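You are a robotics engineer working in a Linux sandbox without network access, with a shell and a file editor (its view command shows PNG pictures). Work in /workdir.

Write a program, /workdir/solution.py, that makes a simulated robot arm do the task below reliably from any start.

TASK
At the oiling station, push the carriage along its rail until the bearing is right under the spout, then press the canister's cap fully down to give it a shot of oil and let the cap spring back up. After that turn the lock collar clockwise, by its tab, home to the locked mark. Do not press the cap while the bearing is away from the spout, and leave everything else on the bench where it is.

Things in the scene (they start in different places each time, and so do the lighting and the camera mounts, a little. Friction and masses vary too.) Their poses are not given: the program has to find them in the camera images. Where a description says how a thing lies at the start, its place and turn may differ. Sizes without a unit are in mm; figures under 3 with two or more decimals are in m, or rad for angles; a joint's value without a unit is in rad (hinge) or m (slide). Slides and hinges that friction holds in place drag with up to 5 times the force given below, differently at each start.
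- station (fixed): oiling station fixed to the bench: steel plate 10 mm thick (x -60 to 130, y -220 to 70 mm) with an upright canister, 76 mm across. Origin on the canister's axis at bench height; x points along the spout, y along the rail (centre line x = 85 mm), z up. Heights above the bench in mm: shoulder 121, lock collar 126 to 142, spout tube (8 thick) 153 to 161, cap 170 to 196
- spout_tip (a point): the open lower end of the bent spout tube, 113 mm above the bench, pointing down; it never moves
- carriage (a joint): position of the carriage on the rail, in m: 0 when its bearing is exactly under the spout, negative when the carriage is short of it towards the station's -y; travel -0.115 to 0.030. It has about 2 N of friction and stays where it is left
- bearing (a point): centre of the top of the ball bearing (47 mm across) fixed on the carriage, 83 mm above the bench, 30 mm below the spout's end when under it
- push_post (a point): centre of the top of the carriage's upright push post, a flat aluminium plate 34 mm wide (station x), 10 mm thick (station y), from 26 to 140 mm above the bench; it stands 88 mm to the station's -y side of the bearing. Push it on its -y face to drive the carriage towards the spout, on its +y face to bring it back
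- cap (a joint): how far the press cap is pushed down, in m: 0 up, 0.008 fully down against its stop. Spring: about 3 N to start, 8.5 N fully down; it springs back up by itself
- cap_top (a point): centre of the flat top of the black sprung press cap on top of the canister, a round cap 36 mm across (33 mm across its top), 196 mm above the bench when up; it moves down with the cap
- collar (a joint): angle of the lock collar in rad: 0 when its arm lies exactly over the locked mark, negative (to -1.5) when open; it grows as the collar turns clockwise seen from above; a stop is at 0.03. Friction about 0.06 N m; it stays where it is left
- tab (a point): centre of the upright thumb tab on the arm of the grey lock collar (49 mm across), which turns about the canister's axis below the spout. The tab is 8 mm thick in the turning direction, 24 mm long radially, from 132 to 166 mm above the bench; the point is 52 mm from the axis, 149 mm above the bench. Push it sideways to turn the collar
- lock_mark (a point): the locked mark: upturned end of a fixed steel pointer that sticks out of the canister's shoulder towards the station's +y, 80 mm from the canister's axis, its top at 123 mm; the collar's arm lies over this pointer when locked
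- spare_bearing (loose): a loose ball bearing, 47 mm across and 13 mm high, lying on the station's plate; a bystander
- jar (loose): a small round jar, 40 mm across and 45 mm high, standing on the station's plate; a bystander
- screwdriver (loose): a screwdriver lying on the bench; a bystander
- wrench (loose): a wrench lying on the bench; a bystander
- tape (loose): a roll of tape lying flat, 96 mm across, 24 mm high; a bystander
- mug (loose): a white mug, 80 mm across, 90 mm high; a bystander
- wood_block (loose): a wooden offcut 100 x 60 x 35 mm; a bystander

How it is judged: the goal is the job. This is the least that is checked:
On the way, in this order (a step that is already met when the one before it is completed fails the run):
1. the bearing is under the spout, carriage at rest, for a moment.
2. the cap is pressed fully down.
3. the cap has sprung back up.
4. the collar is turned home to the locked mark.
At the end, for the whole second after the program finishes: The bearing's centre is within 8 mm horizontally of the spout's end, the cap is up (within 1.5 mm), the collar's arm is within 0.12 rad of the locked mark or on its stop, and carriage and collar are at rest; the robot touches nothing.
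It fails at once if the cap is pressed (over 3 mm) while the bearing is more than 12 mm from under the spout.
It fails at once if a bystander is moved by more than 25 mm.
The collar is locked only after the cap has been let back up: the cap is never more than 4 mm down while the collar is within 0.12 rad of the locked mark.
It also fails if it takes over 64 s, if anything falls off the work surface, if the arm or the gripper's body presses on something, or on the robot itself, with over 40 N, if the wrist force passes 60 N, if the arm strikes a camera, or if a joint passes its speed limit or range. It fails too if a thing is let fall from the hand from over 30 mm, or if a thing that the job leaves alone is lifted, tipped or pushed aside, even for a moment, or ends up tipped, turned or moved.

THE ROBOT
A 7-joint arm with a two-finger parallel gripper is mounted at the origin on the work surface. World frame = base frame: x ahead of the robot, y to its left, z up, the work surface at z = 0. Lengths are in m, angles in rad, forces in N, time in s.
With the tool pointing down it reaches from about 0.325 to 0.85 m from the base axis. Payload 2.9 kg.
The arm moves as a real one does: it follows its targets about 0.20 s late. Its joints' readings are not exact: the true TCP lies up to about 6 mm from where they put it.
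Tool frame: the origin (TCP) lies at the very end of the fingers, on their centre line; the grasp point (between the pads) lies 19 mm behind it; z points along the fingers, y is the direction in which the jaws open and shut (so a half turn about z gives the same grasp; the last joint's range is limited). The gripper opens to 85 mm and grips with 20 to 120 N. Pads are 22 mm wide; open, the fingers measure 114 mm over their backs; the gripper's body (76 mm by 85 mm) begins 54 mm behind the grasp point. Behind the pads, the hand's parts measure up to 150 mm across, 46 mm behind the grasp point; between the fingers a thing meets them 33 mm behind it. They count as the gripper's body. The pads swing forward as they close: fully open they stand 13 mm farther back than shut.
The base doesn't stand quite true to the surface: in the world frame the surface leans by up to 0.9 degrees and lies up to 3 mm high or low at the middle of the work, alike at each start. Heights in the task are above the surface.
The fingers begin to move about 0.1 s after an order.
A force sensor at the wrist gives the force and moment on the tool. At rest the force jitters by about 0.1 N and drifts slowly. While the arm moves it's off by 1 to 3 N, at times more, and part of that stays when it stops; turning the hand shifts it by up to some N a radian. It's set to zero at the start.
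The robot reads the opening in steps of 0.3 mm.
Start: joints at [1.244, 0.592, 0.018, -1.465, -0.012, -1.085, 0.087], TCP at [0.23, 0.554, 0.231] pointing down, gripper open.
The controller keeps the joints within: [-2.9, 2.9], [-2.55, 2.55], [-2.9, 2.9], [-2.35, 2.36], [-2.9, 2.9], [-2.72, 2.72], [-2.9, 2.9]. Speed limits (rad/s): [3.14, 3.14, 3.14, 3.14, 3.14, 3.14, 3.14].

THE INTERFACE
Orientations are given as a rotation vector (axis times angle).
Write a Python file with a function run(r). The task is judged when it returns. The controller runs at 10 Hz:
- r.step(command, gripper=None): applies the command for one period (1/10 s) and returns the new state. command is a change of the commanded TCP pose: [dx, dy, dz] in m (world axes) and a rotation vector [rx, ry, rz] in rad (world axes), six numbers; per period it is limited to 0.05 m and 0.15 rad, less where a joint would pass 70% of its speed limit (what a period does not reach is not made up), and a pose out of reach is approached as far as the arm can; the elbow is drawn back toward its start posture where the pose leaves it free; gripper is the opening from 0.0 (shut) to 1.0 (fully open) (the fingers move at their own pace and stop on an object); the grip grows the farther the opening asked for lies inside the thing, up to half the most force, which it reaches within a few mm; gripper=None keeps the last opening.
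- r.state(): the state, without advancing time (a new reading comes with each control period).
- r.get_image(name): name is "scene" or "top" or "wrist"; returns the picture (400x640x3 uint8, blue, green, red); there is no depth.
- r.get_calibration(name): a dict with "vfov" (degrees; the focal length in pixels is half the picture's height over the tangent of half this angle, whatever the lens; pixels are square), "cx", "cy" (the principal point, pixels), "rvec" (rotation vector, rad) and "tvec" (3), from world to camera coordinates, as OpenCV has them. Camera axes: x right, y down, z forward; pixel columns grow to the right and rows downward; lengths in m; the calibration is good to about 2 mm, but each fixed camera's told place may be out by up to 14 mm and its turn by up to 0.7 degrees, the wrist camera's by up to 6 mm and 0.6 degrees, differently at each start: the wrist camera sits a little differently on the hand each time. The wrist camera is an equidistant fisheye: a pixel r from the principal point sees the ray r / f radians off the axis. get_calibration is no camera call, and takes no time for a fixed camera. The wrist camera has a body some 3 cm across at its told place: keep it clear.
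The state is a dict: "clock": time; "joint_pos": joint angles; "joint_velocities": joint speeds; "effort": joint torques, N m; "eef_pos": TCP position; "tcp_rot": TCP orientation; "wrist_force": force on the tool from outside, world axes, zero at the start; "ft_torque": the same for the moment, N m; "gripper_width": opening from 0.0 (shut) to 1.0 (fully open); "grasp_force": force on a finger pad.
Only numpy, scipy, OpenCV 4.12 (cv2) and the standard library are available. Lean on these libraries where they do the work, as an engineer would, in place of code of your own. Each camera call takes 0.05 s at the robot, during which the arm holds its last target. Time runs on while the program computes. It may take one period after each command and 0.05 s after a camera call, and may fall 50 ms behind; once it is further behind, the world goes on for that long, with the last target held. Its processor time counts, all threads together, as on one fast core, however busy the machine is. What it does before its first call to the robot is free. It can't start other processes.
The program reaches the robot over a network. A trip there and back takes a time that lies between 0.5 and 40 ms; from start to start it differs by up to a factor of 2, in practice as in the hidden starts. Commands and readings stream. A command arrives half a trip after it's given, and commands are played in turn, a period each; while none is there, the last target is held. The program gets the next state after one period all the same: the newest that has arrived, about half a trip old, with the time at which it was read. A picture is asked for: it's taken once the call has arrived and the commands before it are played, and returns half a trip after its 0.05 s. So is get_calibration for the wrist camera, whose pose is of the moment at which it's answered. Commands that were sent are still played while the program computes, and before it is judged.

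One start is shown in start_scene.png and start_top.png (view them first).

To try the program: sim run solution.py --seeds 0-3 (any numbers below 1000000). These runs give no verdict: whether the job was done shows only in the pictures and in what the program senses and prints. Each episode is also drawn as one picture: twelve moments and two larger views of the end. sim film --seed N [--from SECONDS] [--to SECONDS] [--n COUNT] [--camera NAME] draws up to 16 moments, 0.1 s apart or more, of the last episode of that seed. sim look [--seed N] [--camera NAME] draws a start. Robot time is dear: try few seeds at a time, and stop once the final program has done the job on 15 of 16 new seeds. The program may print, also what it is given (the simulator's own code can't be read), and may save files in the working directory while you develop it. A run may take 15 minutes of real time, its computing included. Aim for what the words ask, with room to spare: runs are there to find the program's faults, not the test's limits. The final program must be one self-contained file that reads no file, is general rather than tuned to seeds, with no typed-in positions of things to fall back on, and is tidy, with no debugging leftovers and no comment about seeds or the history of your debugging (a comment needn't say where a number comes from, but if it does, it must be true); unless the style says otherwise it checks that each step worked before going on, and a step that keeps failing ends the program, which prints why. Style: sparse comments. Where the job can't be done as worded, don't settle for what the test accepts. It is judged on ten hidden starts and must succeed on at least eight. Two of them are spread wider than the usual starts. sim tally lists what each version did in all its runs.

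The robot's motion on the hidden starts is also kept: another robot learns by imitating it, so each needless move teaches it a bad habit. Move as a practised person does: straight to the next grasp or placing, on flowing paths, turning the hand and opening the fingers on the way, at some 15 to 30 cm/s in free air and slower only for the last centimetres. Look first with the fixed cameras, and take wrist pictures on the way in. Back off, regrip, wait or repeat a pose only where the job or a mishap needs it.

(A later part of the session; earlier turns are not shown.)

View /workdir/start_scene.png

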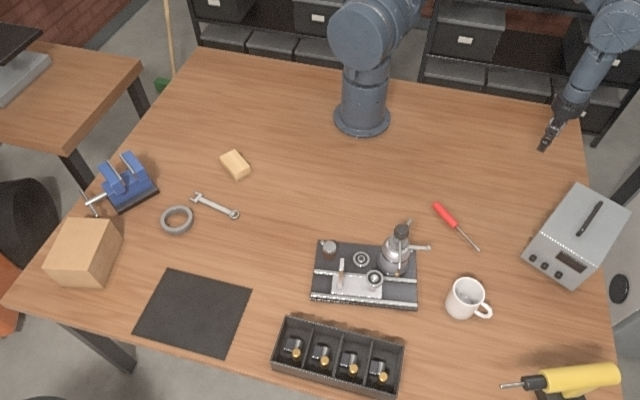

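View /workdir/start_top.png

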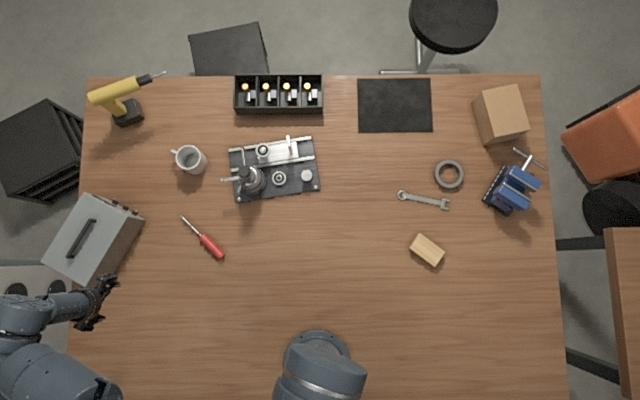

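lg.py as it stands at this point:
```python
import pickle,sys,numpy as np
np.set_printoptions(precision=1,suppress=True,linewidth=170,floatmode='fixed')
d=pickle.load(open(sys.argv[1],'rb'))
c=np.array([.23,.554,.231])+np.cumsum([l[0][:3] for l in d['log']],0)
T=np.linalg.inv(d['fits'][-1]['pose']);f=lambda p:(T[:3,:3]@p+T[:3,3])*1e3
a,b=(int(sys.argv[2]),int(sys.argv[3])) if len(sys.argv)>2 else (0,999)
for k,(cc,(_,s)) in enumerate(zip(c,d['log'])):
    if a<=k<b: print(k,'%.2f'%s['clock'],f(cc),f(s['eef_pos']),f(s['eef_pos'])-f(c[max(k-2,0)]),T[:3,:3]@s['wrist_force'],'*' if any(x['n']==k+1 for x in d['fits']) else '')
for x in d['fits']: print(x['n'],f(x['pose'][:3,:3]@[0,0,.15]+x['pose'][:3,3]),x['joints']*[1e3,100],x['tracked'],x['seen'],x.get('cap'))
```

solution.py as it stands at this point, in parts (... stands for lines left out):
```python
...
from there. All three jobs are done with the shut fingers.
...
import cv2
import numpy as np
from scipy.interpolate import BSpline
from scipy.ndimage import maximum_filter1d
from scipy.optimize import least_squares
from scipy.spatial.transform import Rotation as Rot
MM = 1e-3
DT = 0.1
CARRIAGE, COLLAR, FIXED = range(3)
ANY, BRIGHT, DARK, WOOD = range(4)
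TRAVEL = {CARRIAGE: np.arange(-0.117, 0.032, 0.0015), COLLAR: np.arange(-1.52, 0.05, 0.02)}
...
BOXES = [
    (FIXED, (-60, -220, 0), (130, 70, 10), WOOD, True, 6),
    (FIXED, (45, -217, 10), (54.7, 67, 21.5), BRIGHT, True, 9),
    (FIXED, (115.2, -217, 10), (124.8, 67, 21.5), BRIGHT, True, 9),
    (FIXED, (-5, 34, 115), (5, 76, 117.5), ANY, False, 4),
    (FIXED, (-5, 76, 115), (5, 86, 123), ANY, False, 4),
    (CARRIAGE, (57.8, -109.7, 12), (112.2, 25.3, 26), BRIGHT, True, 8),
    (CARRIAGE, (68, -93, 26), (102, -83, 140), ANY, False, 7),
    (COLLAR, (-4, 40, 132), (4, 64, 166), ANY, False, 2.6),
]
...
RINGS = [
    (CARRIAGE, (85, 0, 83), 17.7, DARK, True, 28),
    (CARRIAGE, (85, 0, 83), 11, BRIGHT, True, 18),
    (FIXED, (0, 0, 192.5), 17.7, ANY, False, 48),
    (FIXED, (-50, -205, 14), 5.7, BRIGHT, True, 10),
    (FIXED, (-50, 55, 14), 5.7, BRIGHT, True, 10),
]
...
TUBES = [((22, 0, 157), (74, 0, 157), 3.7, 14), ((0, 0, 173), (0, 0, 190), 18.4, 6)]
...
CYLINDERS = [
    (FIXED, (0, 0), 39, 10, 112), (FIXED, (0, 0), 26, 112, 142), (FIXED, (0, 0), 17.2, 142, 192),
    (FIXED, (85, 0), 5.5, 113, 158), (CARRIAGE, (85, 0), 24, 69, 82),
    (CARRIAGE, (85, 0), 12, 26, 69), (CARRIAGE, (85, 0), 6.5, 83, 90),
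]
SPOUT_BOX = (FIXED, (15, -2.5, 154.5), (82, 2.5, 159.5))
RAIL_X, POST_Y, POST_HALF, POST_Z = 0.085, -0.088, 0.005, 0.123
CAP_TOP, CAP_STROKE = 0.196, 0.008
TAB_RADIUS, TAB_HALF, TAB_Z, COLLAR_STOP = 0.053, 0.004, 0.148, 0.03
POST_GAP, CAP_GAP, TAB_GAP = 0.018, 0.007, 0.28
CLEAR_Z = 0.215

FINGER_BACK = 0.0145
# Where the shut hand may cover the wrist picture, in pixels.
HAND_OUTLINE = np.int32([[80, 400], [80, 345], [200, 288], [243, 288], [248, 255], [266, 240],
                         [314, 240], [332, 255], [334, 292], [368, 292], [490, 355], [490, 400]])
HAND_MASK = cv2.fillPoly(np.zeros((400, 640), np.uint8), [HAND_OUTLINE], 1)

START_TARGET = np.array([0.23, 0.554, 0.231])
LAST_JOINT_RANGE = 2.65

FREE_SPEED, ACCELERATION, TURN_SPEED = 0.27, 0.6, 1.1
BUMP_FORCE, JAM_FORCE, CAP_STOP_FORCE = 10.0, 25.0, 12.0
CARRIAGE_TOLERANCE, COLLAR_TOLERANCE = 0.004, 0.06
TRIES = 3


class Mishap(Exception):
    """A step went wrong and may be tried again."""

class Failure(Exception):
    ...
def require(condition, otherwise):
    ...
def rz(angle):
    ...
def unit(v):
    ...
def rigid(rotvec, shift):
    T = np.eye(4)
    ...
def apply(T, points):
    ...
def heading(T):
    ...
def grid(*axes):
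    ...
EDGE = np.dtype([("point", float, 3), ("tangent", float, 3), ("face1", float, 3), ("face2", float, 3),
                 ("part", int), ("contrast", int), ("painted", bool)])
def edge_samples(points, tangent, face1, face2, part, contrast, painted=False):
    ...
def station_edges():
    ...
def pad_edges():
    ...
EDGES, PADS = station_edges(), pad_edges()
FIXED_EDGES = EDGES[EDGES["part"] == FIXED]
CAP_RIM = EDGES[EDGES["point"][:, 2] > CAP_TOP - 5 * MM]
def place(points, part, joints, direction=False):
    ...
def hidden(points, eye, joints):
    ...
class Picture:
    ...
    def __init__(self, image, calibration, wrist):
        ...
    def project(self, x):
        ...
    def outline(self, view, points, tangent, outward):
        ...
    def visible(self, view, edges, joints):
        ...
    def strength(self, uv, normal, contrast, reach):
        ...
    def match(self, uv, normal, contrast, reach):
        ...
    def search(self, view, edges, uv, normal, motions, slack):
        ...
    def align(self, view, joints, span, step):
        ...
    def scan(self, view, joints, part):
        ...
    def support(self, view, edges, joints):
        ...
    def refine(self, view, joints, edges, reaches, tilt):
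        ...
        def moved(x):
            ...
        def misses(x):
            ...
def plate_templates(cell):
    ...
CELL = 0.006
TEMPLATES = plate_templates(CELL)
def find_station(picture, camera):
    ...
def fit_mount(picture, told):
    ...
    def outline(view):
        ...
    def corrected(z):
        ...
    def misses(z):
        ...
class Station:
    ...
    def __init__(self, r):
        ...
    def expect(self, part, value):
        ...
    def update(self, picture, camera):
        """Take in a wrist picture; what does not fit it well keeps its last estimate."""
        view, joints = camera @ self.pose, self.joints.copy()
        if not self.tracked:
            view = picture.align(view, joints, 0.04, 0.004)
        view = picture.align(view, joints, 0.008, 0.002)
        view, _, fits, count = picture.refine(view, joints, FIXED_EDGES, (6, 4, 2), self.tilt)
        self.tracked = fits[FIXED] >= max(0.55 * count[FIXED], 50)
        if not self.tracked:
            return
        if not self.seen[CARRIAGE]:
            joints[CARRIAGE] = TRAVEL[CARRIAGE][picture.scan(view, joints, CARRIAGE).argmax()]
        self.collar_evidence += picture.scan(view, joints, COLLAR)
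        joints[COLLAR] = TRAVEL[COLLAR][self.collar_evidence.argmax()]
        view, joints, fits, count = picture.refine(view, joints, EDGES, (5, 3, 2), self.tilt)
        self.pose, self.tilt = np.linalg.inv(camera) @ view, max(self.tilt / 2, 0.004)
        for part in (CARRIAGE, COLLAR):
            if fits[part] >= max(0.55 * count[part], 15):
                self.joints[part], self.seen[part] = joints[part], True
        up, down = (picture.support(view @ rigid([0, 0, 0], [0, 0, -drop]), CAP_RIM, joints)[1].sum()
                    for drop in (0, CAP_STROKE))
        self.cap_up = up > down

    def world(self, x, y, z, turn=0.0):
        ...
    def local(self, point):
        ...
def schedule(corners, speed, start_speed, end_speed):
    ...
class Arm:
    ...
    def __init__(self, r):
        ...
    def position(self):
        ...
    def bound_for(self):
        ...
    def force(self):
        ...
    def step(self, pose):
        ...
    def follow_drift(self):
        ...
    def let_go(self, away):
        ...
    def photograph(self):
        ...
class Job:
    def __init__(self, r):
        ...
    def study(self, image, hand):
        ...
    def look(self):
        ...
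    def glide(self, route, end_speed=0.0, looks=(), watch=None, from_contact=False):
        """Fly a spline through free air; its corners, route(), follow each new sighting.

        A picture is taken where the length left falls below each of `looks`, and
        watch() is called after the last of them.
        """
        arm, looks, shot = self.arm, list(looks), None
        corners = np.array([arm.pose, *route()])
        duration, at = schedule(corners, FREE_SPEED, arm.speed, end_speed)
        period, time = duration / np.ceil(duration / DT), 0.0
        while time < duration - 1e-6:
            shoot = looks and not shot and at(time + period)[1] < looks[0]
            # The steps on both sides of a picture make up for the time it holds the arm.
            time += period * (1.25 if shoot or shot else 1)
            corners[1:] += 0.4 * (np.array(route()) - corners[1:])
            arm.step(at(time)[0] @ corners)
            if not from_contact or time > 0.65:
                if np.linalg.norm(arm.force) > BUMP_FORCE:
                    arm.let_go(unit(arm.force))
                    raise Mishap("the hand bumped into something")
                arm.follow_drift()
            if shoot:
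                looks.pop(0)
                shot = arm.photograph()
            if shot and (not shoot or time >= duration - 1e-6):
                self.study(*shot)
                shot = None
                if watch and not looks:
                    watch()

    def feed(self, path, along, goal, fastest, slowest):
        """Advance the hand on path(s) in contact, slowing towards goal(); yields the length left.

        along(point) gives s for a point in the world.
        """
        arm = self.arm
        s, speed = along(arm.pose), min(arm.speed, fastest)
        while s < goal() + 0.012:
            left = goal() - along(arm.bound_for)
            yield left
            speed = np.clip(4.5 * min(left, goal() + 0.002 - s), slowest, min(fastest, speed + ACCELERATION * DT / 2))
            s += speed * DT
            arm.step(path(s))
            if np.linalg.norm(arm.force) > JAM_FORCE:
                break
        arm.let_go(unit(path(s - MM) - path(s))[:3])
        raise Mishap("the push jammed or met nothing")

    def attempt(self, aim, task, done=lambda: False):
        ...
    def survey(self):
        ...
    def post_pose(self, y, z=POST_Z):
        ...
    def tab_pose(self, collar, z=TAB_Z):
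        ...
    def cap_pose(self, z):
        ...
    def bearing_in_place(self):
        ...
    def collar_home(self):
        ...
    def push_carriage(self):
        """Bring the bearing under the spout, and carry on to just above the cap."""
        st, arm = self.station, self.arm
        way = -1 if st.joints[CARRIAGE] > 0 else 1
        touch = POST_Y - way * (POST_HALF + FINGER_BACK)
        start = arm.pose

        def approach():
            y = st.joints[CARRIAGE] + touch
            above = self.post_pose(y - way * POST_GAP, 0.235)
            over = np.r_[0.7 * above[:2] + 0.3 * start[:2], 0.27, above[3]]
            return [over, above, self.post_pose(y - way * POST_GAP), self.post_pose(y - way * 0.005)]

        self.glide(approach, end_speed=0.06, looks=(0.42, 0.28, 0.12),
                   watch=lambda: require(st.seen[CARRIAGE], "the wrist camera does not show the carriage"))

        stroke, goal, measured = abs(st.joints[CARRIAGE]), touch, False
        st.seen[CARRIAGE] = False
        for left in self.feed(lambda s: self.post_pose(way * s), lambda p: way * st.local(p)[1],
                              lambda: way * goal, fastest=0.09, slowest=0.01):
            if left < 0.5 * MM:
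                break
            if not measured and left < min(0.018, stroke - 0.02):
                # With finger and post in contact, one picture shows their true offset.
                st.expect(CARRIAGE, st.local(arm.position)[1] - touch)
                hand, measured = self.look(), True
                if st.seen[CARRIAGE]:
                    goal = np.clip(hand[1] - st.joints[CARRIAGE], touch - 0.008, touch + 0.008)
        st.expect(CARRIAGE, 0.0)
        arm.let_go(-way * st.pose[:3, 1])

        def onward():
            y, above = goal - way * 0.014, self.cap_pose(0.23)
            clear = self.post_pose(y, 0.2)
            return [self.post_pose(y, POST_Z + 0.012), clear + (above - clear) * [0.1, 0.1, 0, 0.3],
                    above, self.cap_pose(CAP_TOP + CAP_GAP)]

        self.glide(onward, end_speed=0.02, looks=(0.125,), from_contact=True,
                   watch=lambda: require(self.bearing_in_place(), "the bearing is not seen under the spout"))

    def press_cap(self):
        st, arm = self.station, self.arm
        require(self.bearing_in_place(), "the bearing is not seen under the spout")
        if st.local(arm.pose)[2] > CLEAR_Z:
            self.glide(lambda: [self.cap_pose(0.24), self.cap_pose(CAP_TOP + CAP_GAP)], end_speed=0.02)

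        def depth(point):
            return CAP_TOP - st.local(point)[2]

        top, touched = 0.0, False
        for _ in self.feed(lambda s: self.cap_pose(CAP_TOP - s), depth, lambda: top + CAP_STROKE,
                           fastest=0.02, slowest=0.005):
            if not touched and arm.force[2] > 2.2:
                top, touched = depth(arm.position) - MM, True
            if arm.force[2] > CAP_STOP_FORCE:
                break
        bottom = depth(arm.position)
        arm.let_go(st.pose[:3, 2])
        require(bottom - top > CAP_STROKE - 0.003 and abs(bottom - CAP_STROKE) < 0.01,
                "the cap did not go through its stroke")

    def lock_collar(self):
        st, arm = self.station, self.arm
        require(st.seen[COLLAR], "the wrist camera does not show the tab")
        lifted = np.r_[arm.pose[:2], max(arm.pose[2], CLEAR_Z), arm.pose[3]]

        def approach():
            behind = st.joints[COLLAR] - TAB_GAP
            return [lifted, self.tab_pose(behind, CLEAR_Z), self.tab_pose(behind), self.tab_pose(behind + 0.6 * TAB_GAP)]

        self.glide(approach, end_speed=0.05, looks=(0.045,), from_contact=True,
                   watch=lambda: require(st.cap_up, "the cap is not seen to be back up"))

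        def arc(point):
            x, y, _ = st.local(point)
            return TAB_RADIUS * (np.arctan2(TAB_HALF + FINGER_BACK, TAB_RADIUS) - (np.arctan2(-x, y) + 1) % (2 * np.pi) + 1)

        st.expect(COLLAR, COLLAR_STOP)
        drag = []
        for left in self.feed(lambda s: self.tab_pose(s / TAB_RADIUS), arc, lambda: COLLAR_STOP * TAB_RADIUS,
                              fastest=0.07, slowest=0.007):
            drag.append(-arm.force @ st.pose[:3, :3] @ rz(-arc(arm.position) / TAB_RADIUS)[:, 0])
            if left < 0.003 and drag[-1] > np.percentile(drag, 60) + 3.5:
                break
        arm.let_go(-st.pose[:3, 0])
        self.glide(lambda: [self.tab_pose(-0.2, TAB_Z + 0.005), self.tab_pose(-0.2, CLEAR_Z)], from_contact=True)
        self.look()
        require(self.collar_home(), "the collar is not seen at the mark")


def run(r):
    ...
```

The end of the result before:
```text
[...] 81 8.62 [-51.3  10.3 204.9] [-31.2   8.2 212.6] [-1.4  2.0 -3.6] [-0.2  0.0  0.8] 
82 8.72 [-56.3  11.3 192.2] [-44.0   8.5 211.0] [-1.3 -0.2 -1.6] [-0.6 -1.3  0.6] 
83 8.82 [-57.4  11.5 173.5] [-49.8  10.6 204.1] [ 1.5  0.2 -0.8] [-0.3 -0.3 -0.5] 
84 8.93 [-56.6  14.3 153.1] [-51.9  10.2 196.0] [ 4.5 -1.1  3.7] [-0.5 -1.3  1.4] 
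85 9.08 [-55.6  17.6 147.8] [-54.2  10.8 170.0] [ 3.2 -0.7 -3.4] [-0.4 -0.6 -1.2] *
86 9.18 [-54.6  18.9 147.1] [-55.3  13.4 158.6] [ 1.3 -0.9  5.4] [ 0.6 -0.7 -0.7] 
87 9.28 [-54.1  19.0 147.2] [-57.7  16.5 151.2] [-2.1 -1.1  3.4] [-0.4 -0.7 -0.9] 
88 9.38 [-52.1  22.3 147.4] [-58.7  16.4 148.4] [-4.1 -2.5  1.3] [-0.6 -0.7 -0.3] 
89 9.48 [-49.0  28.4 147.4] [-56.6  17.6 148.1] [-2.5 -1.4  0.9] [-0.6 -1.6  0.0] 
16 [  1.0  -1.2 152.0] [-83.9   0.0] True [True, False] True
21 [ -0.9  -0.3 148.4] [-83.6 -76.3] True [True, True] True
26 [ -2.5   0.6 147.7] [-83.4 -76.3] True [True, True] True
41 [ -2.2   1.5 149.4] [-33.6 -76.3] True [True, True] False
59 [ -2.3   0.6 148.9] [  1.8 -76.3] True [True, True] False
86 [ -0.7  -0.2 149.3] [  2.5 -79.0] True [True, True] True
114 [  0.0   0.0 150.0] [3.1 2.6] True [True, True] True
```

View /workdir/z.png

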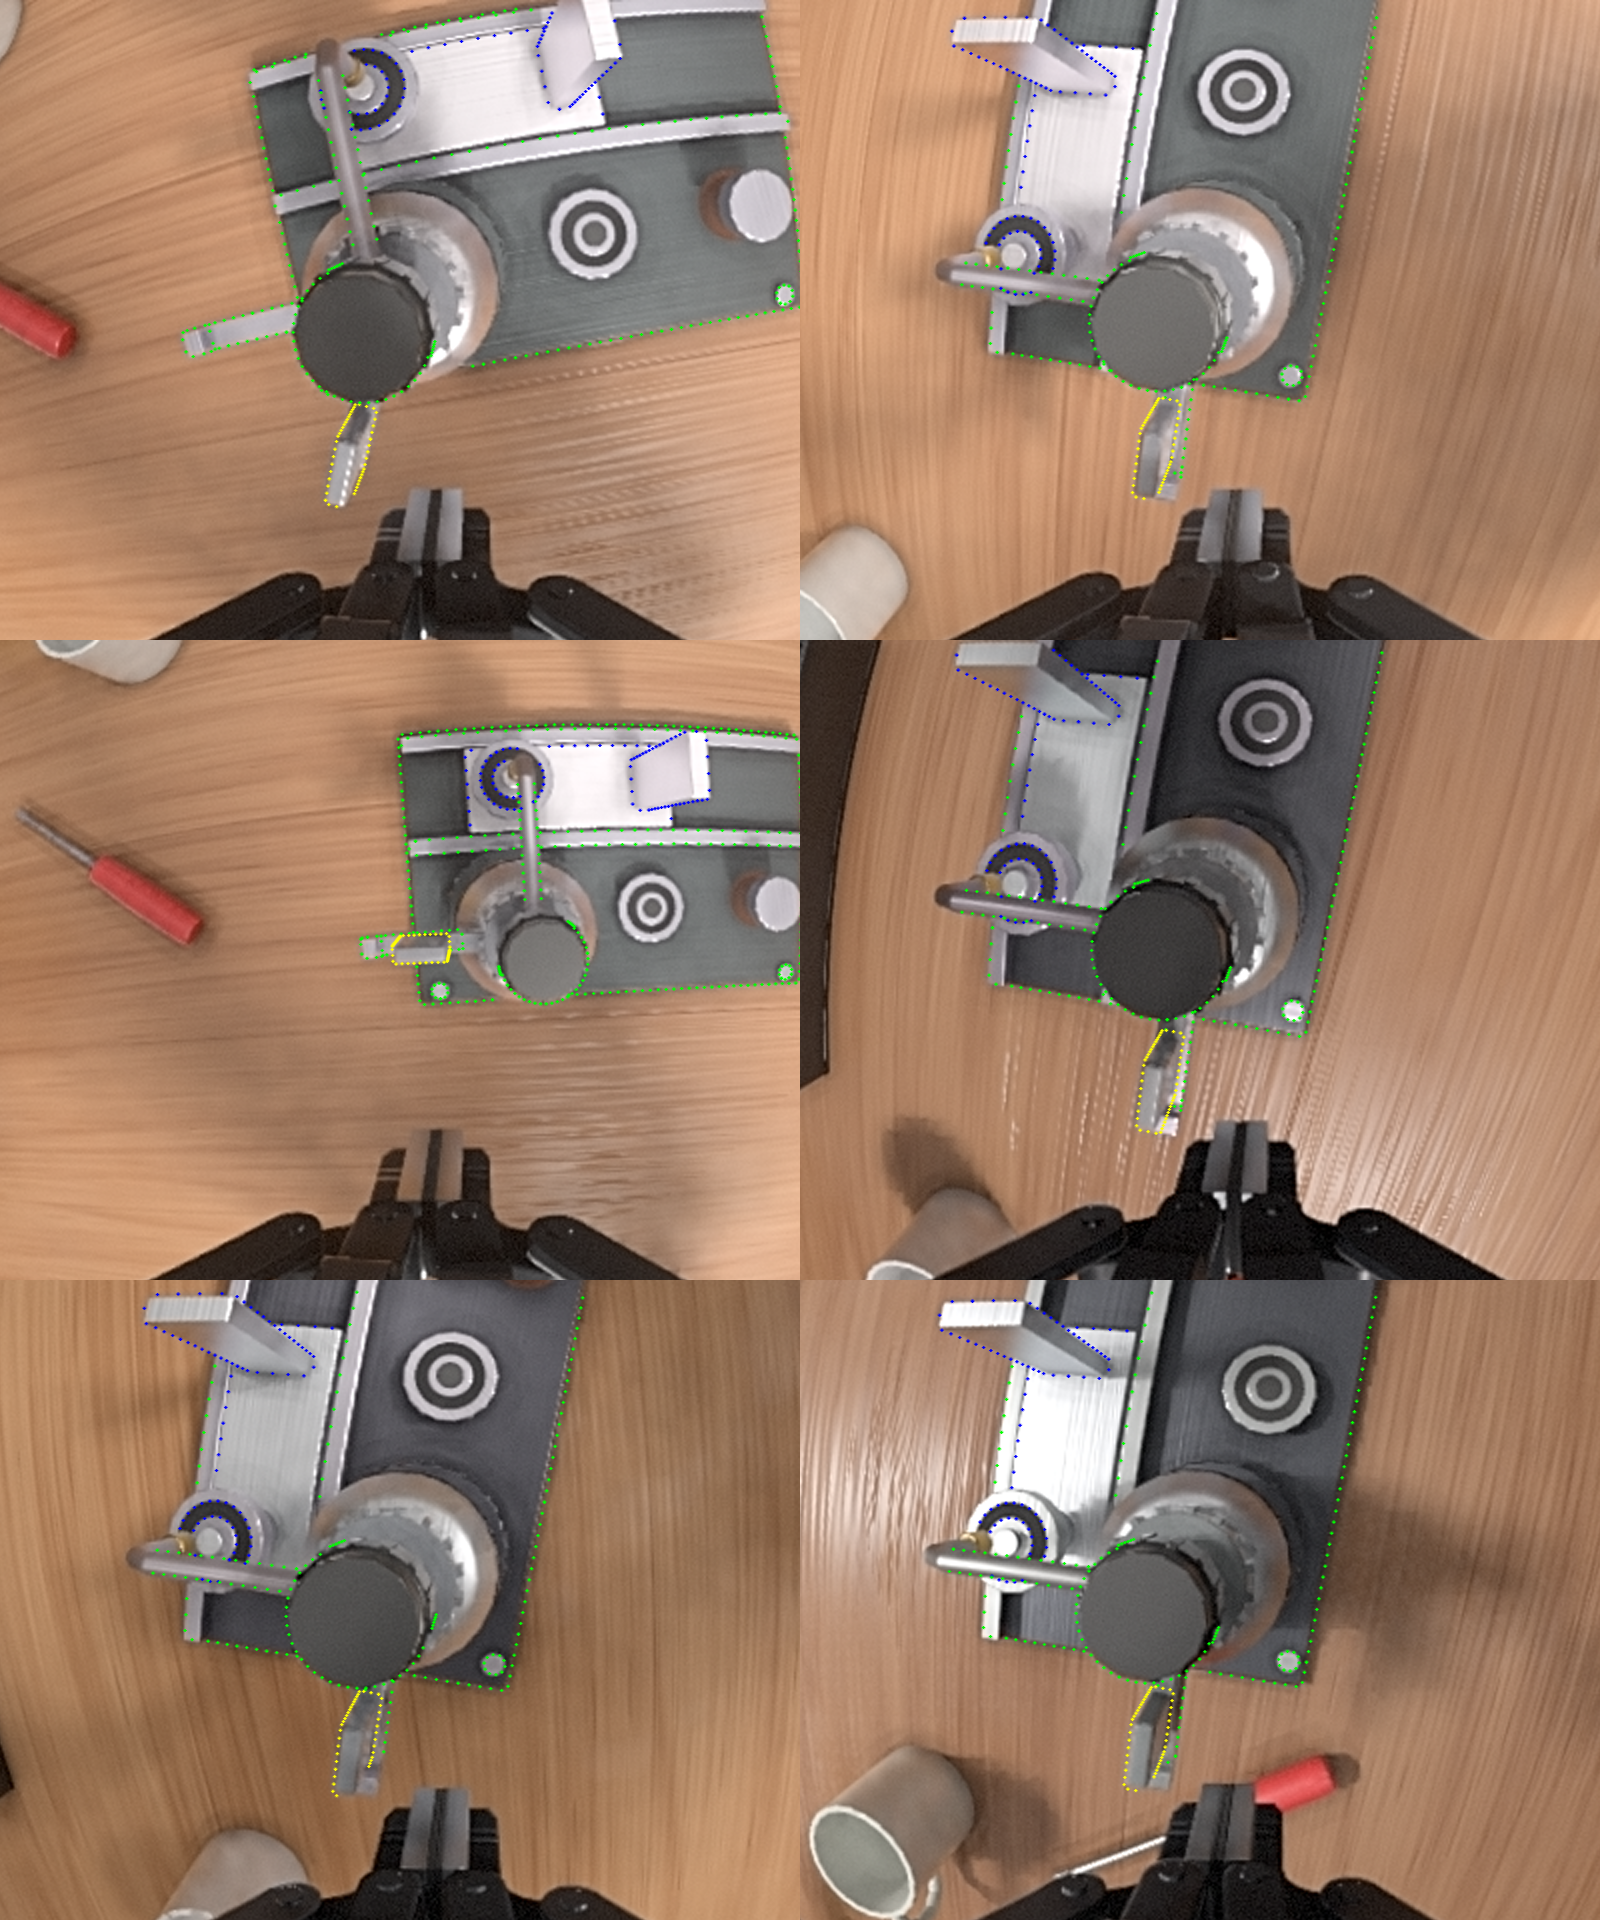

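```bash
cd /workdir; python3 - <<'E'
s=open('solution.py').read()
def rep(a,b):
    global s
    assert s.count(a)==1,(s.count(a),a)
    s=s.replace(a,b)
def between(a,b,new):
    global s
    i=s.index(a);j=s.index(b,i);s=s[:i]+new+s[j:]
between("        joints[COLLAR] = TRAVEL[COLLAR][self.collar","        up, down =",'''        joints[COLLAR] = self.joints[COLLAR] = TRAVEL[COLLAR][self.collar_evidence.argmax()]
        self.seen[COLLAR] = self.collar_evidence.max() > 0
        view, joints, fits, count = picture.refine(view, joints, EDGES, (5, 3, 2), self.tilt)
        self.pose, self.tilt = np.linalg.inv(camera) @ view, max(self.tilt / 2, 0.004)
        for part in (CARRIAGE, COLLAR):
            if fits[part] >= max(0.55 * count[part], 15):
                self.joints[part], self.seen[part] = joints[part], True
''')
between("        period, time = duration","            corners[1:] +=",'''        time = 0.0
        while time < duration:
            periods = round((duration - time) / DT)
            shoot = looks and not shot and at(time + DT)[1] < looks[0]
            # The steps on both sides of a picture make up for the time it holds the arm.
            time = time + (duration - time) / periods * (1.25 if shoot or shot else 1) if periods > 1 else duration
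''')
rep("time >= duration - 1e-6","time == duration")
rep('''                    watch()
''','''                    watch()
        arm.speed = end_speed
''')
rep("goal, fastest, slowest):","goal, fastest, slowest, lag):")
rep('''        along(point) gives s for a point in the world.
''','''        along(point) gives s for a point in the world; lag is how far the load may hold the hand back.
''')
rep("goal() + 0.002 - s)","goal() + lag - s)")
rep("fastest=0.09, slowest=0.01)","fastest=0.1, slowest=0.012, lag=0.005)")
rep("if left < 0.5 * MM:","if left < 1.5 * MM:")
rep("fastest=0.07, slowest=0.007)","fastest=0.07, slowest=0.007, lag=0.003)")
between("        for _ in self.feed(lambda s: self.cap_pose","            if arm.force[2] > CAP_STOP",'''        for _ in self.feed(lambda s: self.cap_pose(CAP_TOP - s), depth, lambda: top + CAP_STROKE - 0.3 * MM,
                           fastest=0.02, slowest=0.0025, lag=0.001):
            if arm.force[2] < TOUCH_FORCE:
                top, touched = np.clip(depth(arm.position), 0, 0.006), False
            elif not touched:
                top, touched = depth(arm.position) - min((arm.force[2] - TOUCH_FORCE) / CAP_SPRING, 0.002), True
''')
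rep('''        arm.let_go(st.pose[:3, 2])
''','''        arm.let_go(st.pose[:3, 2])
        st.cap_up = False
''')
rep("BUMP_FORCE, JAM_FORCE, CAP_STOP_FORCE = 10.0, 25.0, 12.0","TOUCH_FORCE, BUMP_FORCE, CAP_STOP_FORCE, JAM_FORCE = 2.3, 10.0, 12.0, 28.0")
rep("CAP_TOP, CAP_STROKE = 0.196, 0.008","CAP_TOP, CAP_STROKE, CAP_SPRING = 0.196, 0.008, 690.0")
rep("CARRIAGE_TOLERANCE, COLLAR_TOLERANCE = 0.004, 0.06","CARRIAGE_TOLERANCE, COLLAR_TOLERANCE = 0.0045, 0.06")
open('solution.py','w').write(s)
E
cat solution.py rec_tail.py > dev.py; sim run dev.py --seeds 6,8,9,10 | grep -v drawn
```

```text
seed 6: ran (12.36 s)
  peaks (forces smoothed over 0.04 s; joint_speed as a share of its limit): {'wrist_N': 31.24, 'joint_speed': 0.37}
  printed:
    Done: bearing +0.2 mm from the spout, collar at +0.024 rad
    rec /workdir/d/r_0832.pkl
seed 8: ran (12.99 s, 0.05 s of it while the program computed)
  peaks (forces smoothed over 0.04 s; joint_speed as a share of its limit): {'wrist_N': 24.71, 'joint_speed': 0.4}
  printed:
    Done: bearing +1.7 mm from the spout, collar at +0.025 rad
    rec /workdir/d/r_9766.pkl
seed 9: ran (13.05 s)
  peaks (forces smoothed over 0.04 s; joint_speed as a share of its limit): {'wrist_N': 25.22, 'joint_speed': 0.4}
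  printed:
    Done: bearing -2.1 mm from the spout, collar at +0.009 rad
    rec /workdir/d/r_5185.pkl
seed 10: ran (13.89 s, 0.05 s of it while the program computed)
  peaks (forces smoothed over 0.04 s; joint_speed as a share of its limit): {'wrist_N': 21.84, 'joint_speed': 0.4}
  printed:
    Done: bearing -0.4 mm from the spout, collar at +0.014 rad
    rec /workdir/d/r_4469.pkl
4 run
```

```bash
cd /workdir; python3 lg.py d/r_0832.pkl 58 80; python3 lg.py d/r_4469.pkl 0 130 | cut -c1-120; sim film --seed 10 --from 3.3 --to 12.5 --n 16 --camera wrist
```

```text
58 6.33 [ -1.3   1.4 195.9] [  0.4  -0.6 204.1] [ 1.7 -2.0  4.2] [ 0.5 -1.0 -0.3] 
59 6.42 [ -1.3   1.4 193.9] [ -1.3   1.8 199.6] [-0.0  0.3  1.7] [ 0.5 -1.1 -0.2] 
60 6.53 [ -1.3   1.4 191.9] [ -2.7   3.9 196.6] [-1.4  2.4  0.7] [ 0.3 -1.4 -0.3] 
61 6.62 [ -1.3   1.4 189.9] [ -3.0   4.5 194.6] [-1.7  3.1  0.7] [-0.1 -1.8  3.6] 
62 6.72 [ -1.3   1.4 188.7] [ -2.9   4.4 192.5] [-1.6  2.9  0.6] [-2.1  0.9  4.9] 
63 6.83 [ -1.3   1.4 188.3] [ -2.8   4.3 190.5] [-1.5  2.8  0.6] [-3.7  2.8  6.4] 
64 6.92 [ -1.3   1.4 188.0] [ -2.8   4.2 189.3] [-1.5  2.8  0.6] [-4.1  3.0  7.5] 
65 7.03 [ -1.3   1.4 187.7] [ -2.9   4.3 188.5] [-1.5  2.8  0.2] [-4.3  3.1  7.9] 
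66 7.12 [ -1.3   1.4 187.5] [ -2.8   4.3 187.9] [-1.4  2.8 -0.0] [-5.7  3.2 13.1] 
67 7.22 [ -1.3   1.4 192.9] [ -2.7   4.3 187.8] [-1.4  2.8  0.1] [-8.1  3.9 23.3] 
68 7.33 [ -1.9   1.5 199.6] [ -2.6   4.2 187.8] [-1.3  2.8  0.3] [-11.3   4.1  29.1] 
69 7.42 [ -6.2   1.7 208.8] [ -2.7   4.2 188.0] [-1.3  2.8 -5.0] [-8.4  3.6  9.6] 
70 7.53 [-14.7   2.0 214.4] [ -3.0   3.7 192.8] [-1.1  2.2 -6.8] [0.7 3.2 3.8] 
71 7.62 [-29.1   2.2 215.8] [ -5.1   0.5 200.8] [ 1.1 -1.3 -8.0] [ 2.0 -2.5 -0.6] 
72 7.72 [-42.4   2.5 212.6] [-14.8   3.2 208.5] [-0.0  1.2 -5.9] [ 1.4 -1.2  1.0] 
73 7.83 [-51.2   2.6 205.2] [-30.4   3.3 212.3] [-1.3  1.1 -3.6] [ 0.6 -1.1  0.6] 
74 7.92 [-56.3   2.6 192.7] [-43.4   1.7 211.2] [-1.0 -0.8 -1.4] [ 0.5 -1.8  0.6] 
75 8.03 [-57.5   2.7 174.0] [-49.5   2.8 204.4] [ 1.6  0.2 -0.8] [ 0.4 -1.2 -0.2] 
76 8.12 [-57.3   5.6 153.5] [-51.9   2.2 196.2] [ 4.4 -0.5  3.5] [ 0.7 -1.8  1.9] 
77 8.29 [-56.9   8.7 148.3] [-54.8   2.8 169.2] [ 2.7  0.1 -4.8] [ 0.4 -1.7 -1.3] *
78 8.39 [-56.3   9.7 146.5] [-56.2   5.4 158.4] [ 1.0 -0.1  4.9] [ 0.9 -1.5 -0.3] 
79 8.49 [-55.9  10.4 145.8] [-58.3   8.2 151.3] [-1.4 -0.5  3.0] [ 0.6 -0.9 -0.4] 
17 [ -0.4   2.2 150.6] [ -44.8 -150.0] True [True, np.True_] True
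22 [  0.1   0.6 147.9] [-45.8 -95.9] True [True, True] True
27 [ -0.9   1.0 147.8] [-45.5 -94.0] True [True, np.True_] True
36 [ -1.2   0.8 148.2] [-37.2 -94.0] True [True, np.True_] False
50 [ -1.5   1.4 148.9] [  0.5 -94.0] True [True, np.True_] False
78 [ -0.2   0.2 146.9] [ -0.4 -95.8] True [True, True] True
105 [  0.0   0.0 150.0] [0.2 2.4] True [True, True] True
0 0.27 [-498.6  352.9  232.7] [-505.0  354.8  230.2] [-6.4  1.8 -2.6] [-0.1 -0.1 -0.0] 
1 0.37 [-493.5  348.1  233.2] [-504.8  354.8  231.2] [-6.2  1.9 -1.5] [-0.8  0.6 -0.4] 
2 0.47 [-483.6  338.9  234.3] [-500.2  352.7  233.2] [-1.6 -0.2  0.5] [0.5 0.7 0.0] 
3 0.57 [-468.6  324.8  235.8] [-494.5  346.7  233.9] [-1.1 -1.4  0.7] [-1.2  0.4 -0.5] 
4 0.67 [-449.7  307.1  237.7] [-483.1  337.0  234.8] [ 0.5 -1.9  0.6] [-0.1  0.7 -0.4] 
5 0.77 [-430.0  288.6  239.6] [-467.0  323.1  236.3] [ 1.6 -1.7  0.6] [-0.5  0.4 -1.0] 
6 0.87 [-410.3  270.2  241.5] [-448.0  306.3  238.6] [ 1.7 -0.8  0.9] [0.2 0.4 0.0] 
7 0.97 [-390.6  251.7  243.3] [-428.3  288.5  240.9] [ 1.7 -0.1  1.3] [ 0.5  0.5 -0.7] 
8 1.07 [-370.9  233.2  245.1] [-408.8  270.3  242.7] [1.5 0.2 1.3] [ 0.2  0.3 -0.3] 
9 1.17 [-351.2  214.8  246.9] [-389.3  252.0  244.3] [1.4 0.3 1.0] [ 0.2 -0.7  0.7] 
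10 1.27 [-331.5  196.3  248.6] [-369.7  233.6  245.9] [1.3 0.4 0.7] [ 0.3  0.3 -0.9] 
11 1.37 [-311.8  177.8  250.2] [-350.1  215.1  247.5] [1.2 0.4 0.7] [-0.2  0.3  1.1] 
12 1.47 [-292.1  159.4  251.8] [-330.5  196.7  249.3] [1.1 0.4 0.7] [ 0.2 -0.2  0.1] 
13 1.57 [-272.5  140.9  253.3] [-310.9  178.2  251.0] [1.0 0.4 0.8] [ 0.1  0.1 -0.5] 
14 1.67 [-252.8  122.4  254.7] [-291.1  160.0  252.6] [1.0 0.6 0.8] [-0.4  0.9 -0.9] 
15 1.77 [-233.0  103.9  256.1] [-271.1  142.0  254.1] [1.3 1.1 0.8] [-0.4  0.8  0.3] 
16 1.87 [-213.3   85.4  257.4] [-251.7  122.9  255.3] [1.0 0.5 0.5] [ 0.1  0.9 -0.1] 
17 1.97 [-193.6   66.9  258.5] [-233.1  103.0  256.4] [-0.1 -0.9  0.3] [-1.1  0.7 -0.6] 
18 2.07 [-173.9   48.4  259.6] [-212.5   85.5  260.0] [0.8 0.1 2.6] [0.3 1.3 0.1] 
19 2.17 [-149.2   25.3  260.7] [-192.9   67.1  262.0] [0.7 0.2 3.4] [ 0.5  0.7 -0.1] 
20 2.33 [-124.9    2.5  261.5] [-160.7   36.1  263.2] [ 13.2 -12.4   3.6] [ 1.7 -1.5 -0.8] *
21 2.42 [-103.0  -18.8  261.2] [-144.9   21.8  263.8] [ 4.3 -3.5  3.1] [-0.8  1.9 -0.5] 
22 2.52 [-82.0 -39.1 260.8] [-124.2    2.0  264.6] [ 0.8 -0.6  3.2] [0.7 1.3 0.2] 
23 2.62 [-61.6 -58.7 260.1] [-102.4  -20.6  265.1] [ 0.7 -1.8  3.8] [ 0.7  0.9 -0.3] 
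24 2.73 [-36.6 -82.4 258.5] [-81.1 -43.5 265.3] [ 0.9 -4.4  4.5] [ 0.3  0.4 -0.3] 
25 2.88 [ -10.4 -107.3  255.1] [-48.5 -75.2 263.3] [ 13.0 -16.6   3.2] [ 1.2 -1.1  0.1] *
26 2.98 [   9.5 -126.3  250.2] [-32.0 -89.2 261.8] [ 4.7 -6.8  3.3] [-0.4  2.3  0.6] 
27 3.08 [  29.1 -145.0  243.5] [ -11.5 -108.0  258.8] [-1.0 -0.7  3.7] [ 0.7  0.4 -0.5] 
28 3.18 [  48.2 -163.2  234.1] [   8.9 -127.6  253.8] [-0.6 -1.3  3.6] [-0.2 -0.1 -0.6] 
29 3.28 [  68.5 -182.4  217.8] [  28.5 -146.5  246.9] [-0.6 -1.5  3.4] [-0.2  0.7  0.1] 
30 3.45 [  79.5 -192.8  200.3] [  57.8 -176.9  228.0] [  9.5 -13.7  -6.1] [ 1.7 -1.3 -1.2] *
31 3.55 [  83.8 -196.9  185.2] [  66.4 -186.5  217.6] [-2.0 -4.1 -0.2] [0.4 0.7 0.2] 
32 3.65 [  84.6 -197.5  167.8] [  73.3 -193.7  203.6] [-6.2 -0.9  3.3] [ 0.5 -0.2  0.3] 
33 3.75 [  84.8 -196.6  147.8] [  80.8 -196.0  186.2] [-3.0  0.9  1.0] [ 0.7 -0.5  0.5] 
34 3.85 [  84.9 -194.1  132.5] [  88.1 -195.6  170.5] [3.4 1.9 2.7] [ 1.8 -0.3  1.0] 
35 3.95 [  85.0 -190.0  123.3] [  88.7 -194.8  152.6] [3.9 1.8 4.8] [ 0.9  0.6 -0.2] 
36 4.05 [  85.0 -184.9  120.5] [  87.4 -192.6  137.1] [2.5 1.5 4.6] [ 0.6  0.8 -0.9] 
37 4.15 [  85.1 -175.9  120.5] [  86.0 -190.2  126.7] [ 1.0 -0.2  3.5] [ 0.2  0.6 -0.8] 
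38 4.25 [  85.1 -165.9  120.6] [  86.2 -188.2  123.2] [ 1.2 -3.2  2.7] [ 0.2 -0.4 -0.5] 
39 4.35 [  85.2 -155.9  120.6] [  86.8 -179.8  122.8] [ 1.7 -3.9  2.2] [ 0.3 -0.0 -0.3] 
40 4.45 [  85.2 -145.9  120.6] [  86.8 -171.5  122.7] [ 1.7 -5.5  2.1] [ 1.5 -9.7  2.9] 
41 4.55 [  85.2 -135.9  120.6] [  86.9 -161.7  122.6] [ 1.7 -5.7  2.0] [ 1.9 -8.5  8.6] 
42 4.65 [  85.3 -125.9  120.7] [  86.6 -151.8  121.8] [ 1.4 -5.8  1.2] [ 4.2 -9.1  7.1] 
43 4.75 [  85.3 -115.9  120.7] [  86.2 -142.0  121.3] [ 1.0 -6.1  0.7] [ 5.7 -8.3  6.0] *
44 4.91 [  83.2 -108.6  121.6] [  86.0 -126.5  120.9] [ 0.7 -0.6  0.2] [ 2.7 -7.2  3.8] 
45 5.01 [  83.2 -107.3  121.6] [  86.0 -120.5  120.9] [ 0.6 -4.6  0.2] [ 4.3 -8.6  4.7] 
46 5.11 [  83.2 -104.8  121.6] [  86.0 -115.4  120.8] [ 2.8 -6.8 -0.8] [ 5.9 -7.8  6.6] 
47 5.21 [  83.2 -103.2  121.6] [  85.4 -112.6  120.1] [ 2.2 -5.3 -1.5] [ 3.3 -7.8  6.5] 
48 5.31 [  83.2 -102.0  121.6] [  85.4 -110.2  119.9] [ 2.2 -5.4 -1.7] [ 1.9 -8.0  7.7] 
49 5.41 [  83.2 -115.2  121.6] [  85.3 -108.4  119.2] [ 2.1 -5.2 -2.4] [ 1.0 -7.5  7.5] 
50 5.51 [  82.9 -117.0  128.3] [  85.4 -107.0  118.9] [ 2.2 -4.9 -2.7] [-0.1 -6.8  7.9] 
51 5.61 [  81.9 -117.5  141.2] [  84.4 -107.7  117.2] [ 1.2  7.6 -4.3] [ 0.3  0.4 -0.7] 
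52 5.71 [  79.8 -115.6  159.2] [  81.5 -111.0  122.8] [-1.4  6.0 -5.5] [ 0.6  0.5 -1.3] 
53 5.81 [  77.4 -112.1  174.0] [  79.7 -114.6  138.6] [-2.1  2.9 -2.6] [ 0.4 -0.2 -1.0] 
54 5.91 [  71.7 -104.0  187.0] [  77.0 -114.3  156.7] [-2.9  1.3 -2.4] [0.1 1.0 0.2] 
55 6.01 [ 58.3 -84.8 201.7] [  74.9 -113.4  172.9] [-2.4 -1.3 -1.0] [0.2 0.6 0.1] 
56 6.17 [ 40.8 -59.7 212.0] [ 68.9 -93.9 197.1] [-2.8 10.1 10.2] [0.5 1.0 0.3] *
57 6.27 [ 27.0 -39.9 216.8] [ 60.0 -78.5 206.4] [1.6 6.3 4.7] [ 1.6 -2.7 -0.2] 
58 6.37 [ 15.3 -23.2 218.8] [ 44.6 -56.2 212.4] [3.8 3.5 0.4] [ 0.0  1.1 -1.0] 
59 6.47 [  6.6 -10.7 217.3] [ 31.6 -37.8 218.5] [4.6 2.1 1.7] [0.1 0.4 0.8] 
60 6.57 [  1.3  -3.1 212.7] [ 18.7 -22.1 221.3] [3.4 1.1 2.5] [-0.0  0.7  0.1] 
61 6.67 [ -1.1   0.3 205.7] [  7.2 -10.9 219.2] [ 0.7 -0.2  1.9] [-0.3  0.3  0.2] 
62 6.77 [ -1.4   0.7 201.3] [  2.7  -4.2 213.7] [ 1.4 -1.1  1.1] [ 0.1  0.5 -0.5] 
63 6.87 [ -1.4   0.7 199.3] [  0.6  -0.8 210.5] [ 1.7 -1.1  4.8] [-0.1  0.5  0.1] 
64 6.97 [ -1.4   0.7 197.3] [  0.5  -0.0 208.1] [ 1.9 -0.8  6.7] [ 0.4  0.2 -0.0] 
65 7.07 [ -1.4   0.7 195.3] [  0.3  -0.4 204.4] [ 1.7 -1.2  5.1] [ 0.6  0.4 -0.2] 
66 7.17 [ -1.4   0.8 193.3] [ -0.6  -0.8 200.0] [ 0.8 -1.5  2.7] [ 0.4  0.2 -0.6] 
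67 7.27 [ -1.4   0.8 191.3] [ -1.1  -1.1 196.7] [ 0.3 -1.9  1.4] [ 0.4 -0.4  2.3] 
68 7.37 [ -1.4   0.8 189.9] [ -1.3  -0.0 194.7] [ 0.1 -0.8  1.4] [ 1.2 -3.2  4.1] 
69 7.47 [ -1.4   0.8 189.2] [ -1.6   1.3 192.7] [-0.2  0.6  1.3] [ 1.0 -3.6  5.3] 
70 7.57 [ -1.4   0.8 188.7] [ -1.7   1.7 191.2] [-0.3  1.0  1.3] [ 1.4 -4.9  6.4] 
71 7.67 [ -1.4   0.8 188.5] [ -1.8   2.1 190.5] [-0.4  1.4  1.4] [ 1.7 -5.3  6.8] 
72 7.77 [ -1.4   0.8 188.2] [ -1.9   2.6 190.1] [-0.5  1.9  1.3] [ 1.9 -5.5  7.0] 
73 7.87 [ -1.4   0.8 188.0] [ -2.0   3.0 189.7] [-0.6  2.2  1.2] [ 1.9 -5.3  7.3] 
74 7.97 [ -1.4   0.8 187.7] [ -2.0   2.9 189.2] [-0.6  2.2  1.0] [ 1.7 -4.9  7.8] 
75 8.07 [ -1.4   0.8 187.5] [ -2.0   2.9 188.9] [-0.6  2.2  0.9] [ 1.5 -4.6  7.8] 
76 8.17 [ -1.4   0.8 187.2] [ -2.0   2.9 188.7] [-0.6  2.2  1.0] [ 0.6 -4.2 10.9] 
77 8.27 [ -1.4   0.8 187.0] [ -2.0   2.9 188.7] [-0.6  2.2  1.2] [-0.4 -4.0 14.4] 
78 8.37 [ -1.4   0.8 193.7] [ -2.0   3.0 188.6] [-0.6  2.2  1.4] [-1.2 -4.3 17.7] 
79 8.47 [ -1.9   0.6 200.3] [ -1.9   2.9 188.6] [-0.5  2.2  1.6] [-2.7 -4.5 19.9] 
80 8.57 [ -5.9  -0.5 209.5] [ -1.9   3.0 188.6] [-0.5  2.2 -5.0] [-2.4 -4.8 18.0] 
81 8.67 [-13.9  -3.0 214.9] [ -2.8   3.0 191.7] [-0.9  2.4 -8.7] [ 5.7 -1.2  5.1] 
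82 8.77 [-27.3  -7.2 216.0] [ -6.1   3.0 199.8] [-0.2  3.5 -9.8] [ 1.0  1.1 -0.5] 
83 8.87 [-40.3 -11.3 212.5] [-14.7  -2.3 206.8] [-0.8  0.7 -8.1] [ 0.9  0.8 -0.2] 
84 8.97 [-48.9 -14.0 204.8] [-29.6  -8.6 211.3] [-2.3 -1.3 -4.7] [-0.8  0.0  0.2] 
85 9.07 [-53.9 -15.5 192.1] [-39.8 -11.8 209.7] [ 0.5 -0.5 -2.8] [ 0.3 -0.0  0.7] 
86 9.17 [-55.0 -15.7 173.3] [-48.0 -14.1 202.5] [ 0.8 -0.1 -2.2] [0.1 0.8 0.7] 
87 9.27 [-55.7 -12.8 152.7] [-52.4 -15.0 193.0] [1.5 0.5 0.9] [-0.5 -0.3 -0.0] 
88 9.43 [-56.4  -9.7 147.5] [-54.7 -13.3 169.6] [ 0.4  2.4 -3.8] [-0.1 -0.3 -1.1] *
89 9.53 [-56.3  -8.2 146.4] [-56.0 -12.2 157.7] [-0.4  0.7  5.0] [ 0.4  0.4 -0.5] 
90 9.62 [-56.3  -7.2 146.2] [-57.4 -10.4 151.3] [-1.0 -0.7  3.8] [-0.3  0.7 -0.3] 
91 9.72 [-56.4   0.3 146.1] [-58.5  -9.3 148.5] [-2.3 -1.1  2.1] [ 0.8  0.6 -0.0] 
92 9.82 [-56.0   7.7 146.1] [-60.9  -8.3 146.6] [-4.6 -1.1  0.5] [-1.0 -0.8 -0.4] 
93 9.93 [-54.6  15.0 146.1] [-58.5  -1.1 146.4] [-2.1 -1.4  0.3] [-0.0 -0.1 -0.2] 
94 10.03 [-52.2  22.0 146.1] [-57.5   5.2 146.1] [-1.5 -2.5 -0.0] [-4.2 -2.9  3.1] 
95 10.12 [-49.0  28.6 146.1] [-56.4  12.1 145.9] [-1.8 -2.9 -0.2] [-4.0 -2.8  4.5] 
96 10.22 [-44.8  34.8 146.2] [-54.2  19.4 145.7] [-2.0 -2.6 -0.5] [-4.1 -3.1  4.9] 
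97 10.32 [-40.0  40.4 146.2] [-51.1  26.2 145.5] [-2.1 -2.4 -0.7] [-4.2 -2.2  4.4] 
98 10.43 [-34.4  45.2 146.2] [-47.1  32.6 145.3] [-2.3 -2.2 -0.8] [-3.5 -2.0  4.2] 
99 10.53 [-28.2  49.4 146.2] [-42.4  38.5 145.1] [-2.5 -1.9 -1.0] [-4.0 -1.5  4.3] 
100 10.62 [-22.0  52.4 146.2] [-37.0  43.6 145.0] [-2.6 -1.6 -1.2] [-4.3 -0.4  4.4] 
101 10.72 [-18.5  53.8 146.2] [-31.0  48.0 144.7] [-2.8 -1.4 -1.5] [-4.6  0.1  4.9] 
102 10.82 [-16.5  54.4 146.2] [-25.7  50.9 144.1] [-3.6 -1.5 -2.0] [-4.3 -0.4  4.4] 
103 10.93 [-15.4  54.7 146.2] [-22.4  52.6 143.7] [-3.9 -1.1 -2.4] [-3.4 -1.9  3.3] 
104 11.03 [-14.7  54.9 146.2] [-21.3  53.6 143.8] [-4.8 -0.8 -2.4] [-3.6 -3.6 -1.1] 
105 11.12 [-13.9  55.1 146.2] [-21.0  54.6 144.1] [-5.7 -0.1 -2.1] [-3.1 -3.6 -1.0] 
106 11.22 [-13.2  55.3 146.2] [-19.8  55.2 143.8] [-5.2  0.3 -2.4] [-3.3 -2.6  3.4] 
107 11.32 [-12.5  55.5 146.2] [-18.5  56.0 143.0] [-4.6  0.9 -3.2] [-3.4 -1.9  3.5] 
108 11.43 [-11.8  55.6 146.2] [-17.5  56.3 142.7] [-4.3  1.0 -3.5] [-3.9 -0.4  4.4] 
109 11.53 [-11.1  55.8 146.2] [-15.5  56.5 142.5] [-3.0  1.0 -3.7] [-5.8  1.4  7.5] 
110 11.62 [-10.3  55.9 146.2] [-15.5  56.6 141.9] [-3.7  0.9 -4.3] [-9.7  2.1 11.4] 
111 11.72 [-20.5  55.9 146.2] [-15.5  56.7 141.1] [-4.5  0.9 -5.0] [-12.7   1.5  11.6] 
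112 11.82 [-21.2  55.4 146.7] [-16.0  56.9 141.7] [-5.7  1.0 -4.5] [-3.2 -0.9 -4.2] 
113 11.93 [-22.5  54.3 148.3] [-18.6  55.5 144.3] [ 1.9 -0.4 -1.8] [ 0.8 -0.9  0.1] 
114 12.03 [-24.3  52.7 152.8] [-21.2  56.2 145.7] [ 0.0  0.8 -1.0] [ 1.0  0.1 -0.5] 
115 12.12 [-26.7  50.7 165.0] [-23.0  54.7 148.8] [-0.5  0.4  0.5] [ 1.3 -0.1 -0.4] 
116 12.22 [-28.2  49.4 185.6] [-24.3  53.4 154.3] [-0.0  0.6  1.5] [ 1.4 -0.7 -0.8] 
117 12.32 [-28.7  49.0 200.9] [-22.8  53.6 166.5] [3.8 2.9 1.5] [ 1.8  0.5 -0.8] 
118 12.43 [-28.7  48.9 210.1] [-24.1  52.2 184.3] [ 4.2  2.9 -1.3] [1.1 0.2 1.5] 
119 12.53 [-28.7  48.9 213.2] [-27.3  49.8 198.0] [ 1.4  0.8 -3.0] [ 0.7 -0.4  0.4] *
21 [  0.4   1.0 148.7] [ -72.3 -126.5] True [True, True] True
26 [ -0.1   0.3 149.0] [ -71.1 -126.0] True [True, np.True_] True
31 [  0.8  -0.9 148.1] [ -71.4 -124.9] True [True, True] True
44 [ -1.2   0.6 148.9] [ -34.9 -126.0] True [True, np.True_] False
57 [ -1.4   0.9 148.3] [  -0.3 -126.0] True [True, np.True_] False
89 [ -0.3   0.7 148.0] [  -0.6 -127.2] True [True, True] True
120 [  0.0   0.0 150.0] [-0.4  1.4] True [True, True] True
picture: /workdir/pics/part_0_10.png
```

View /workdir/pics/part_0_10.png

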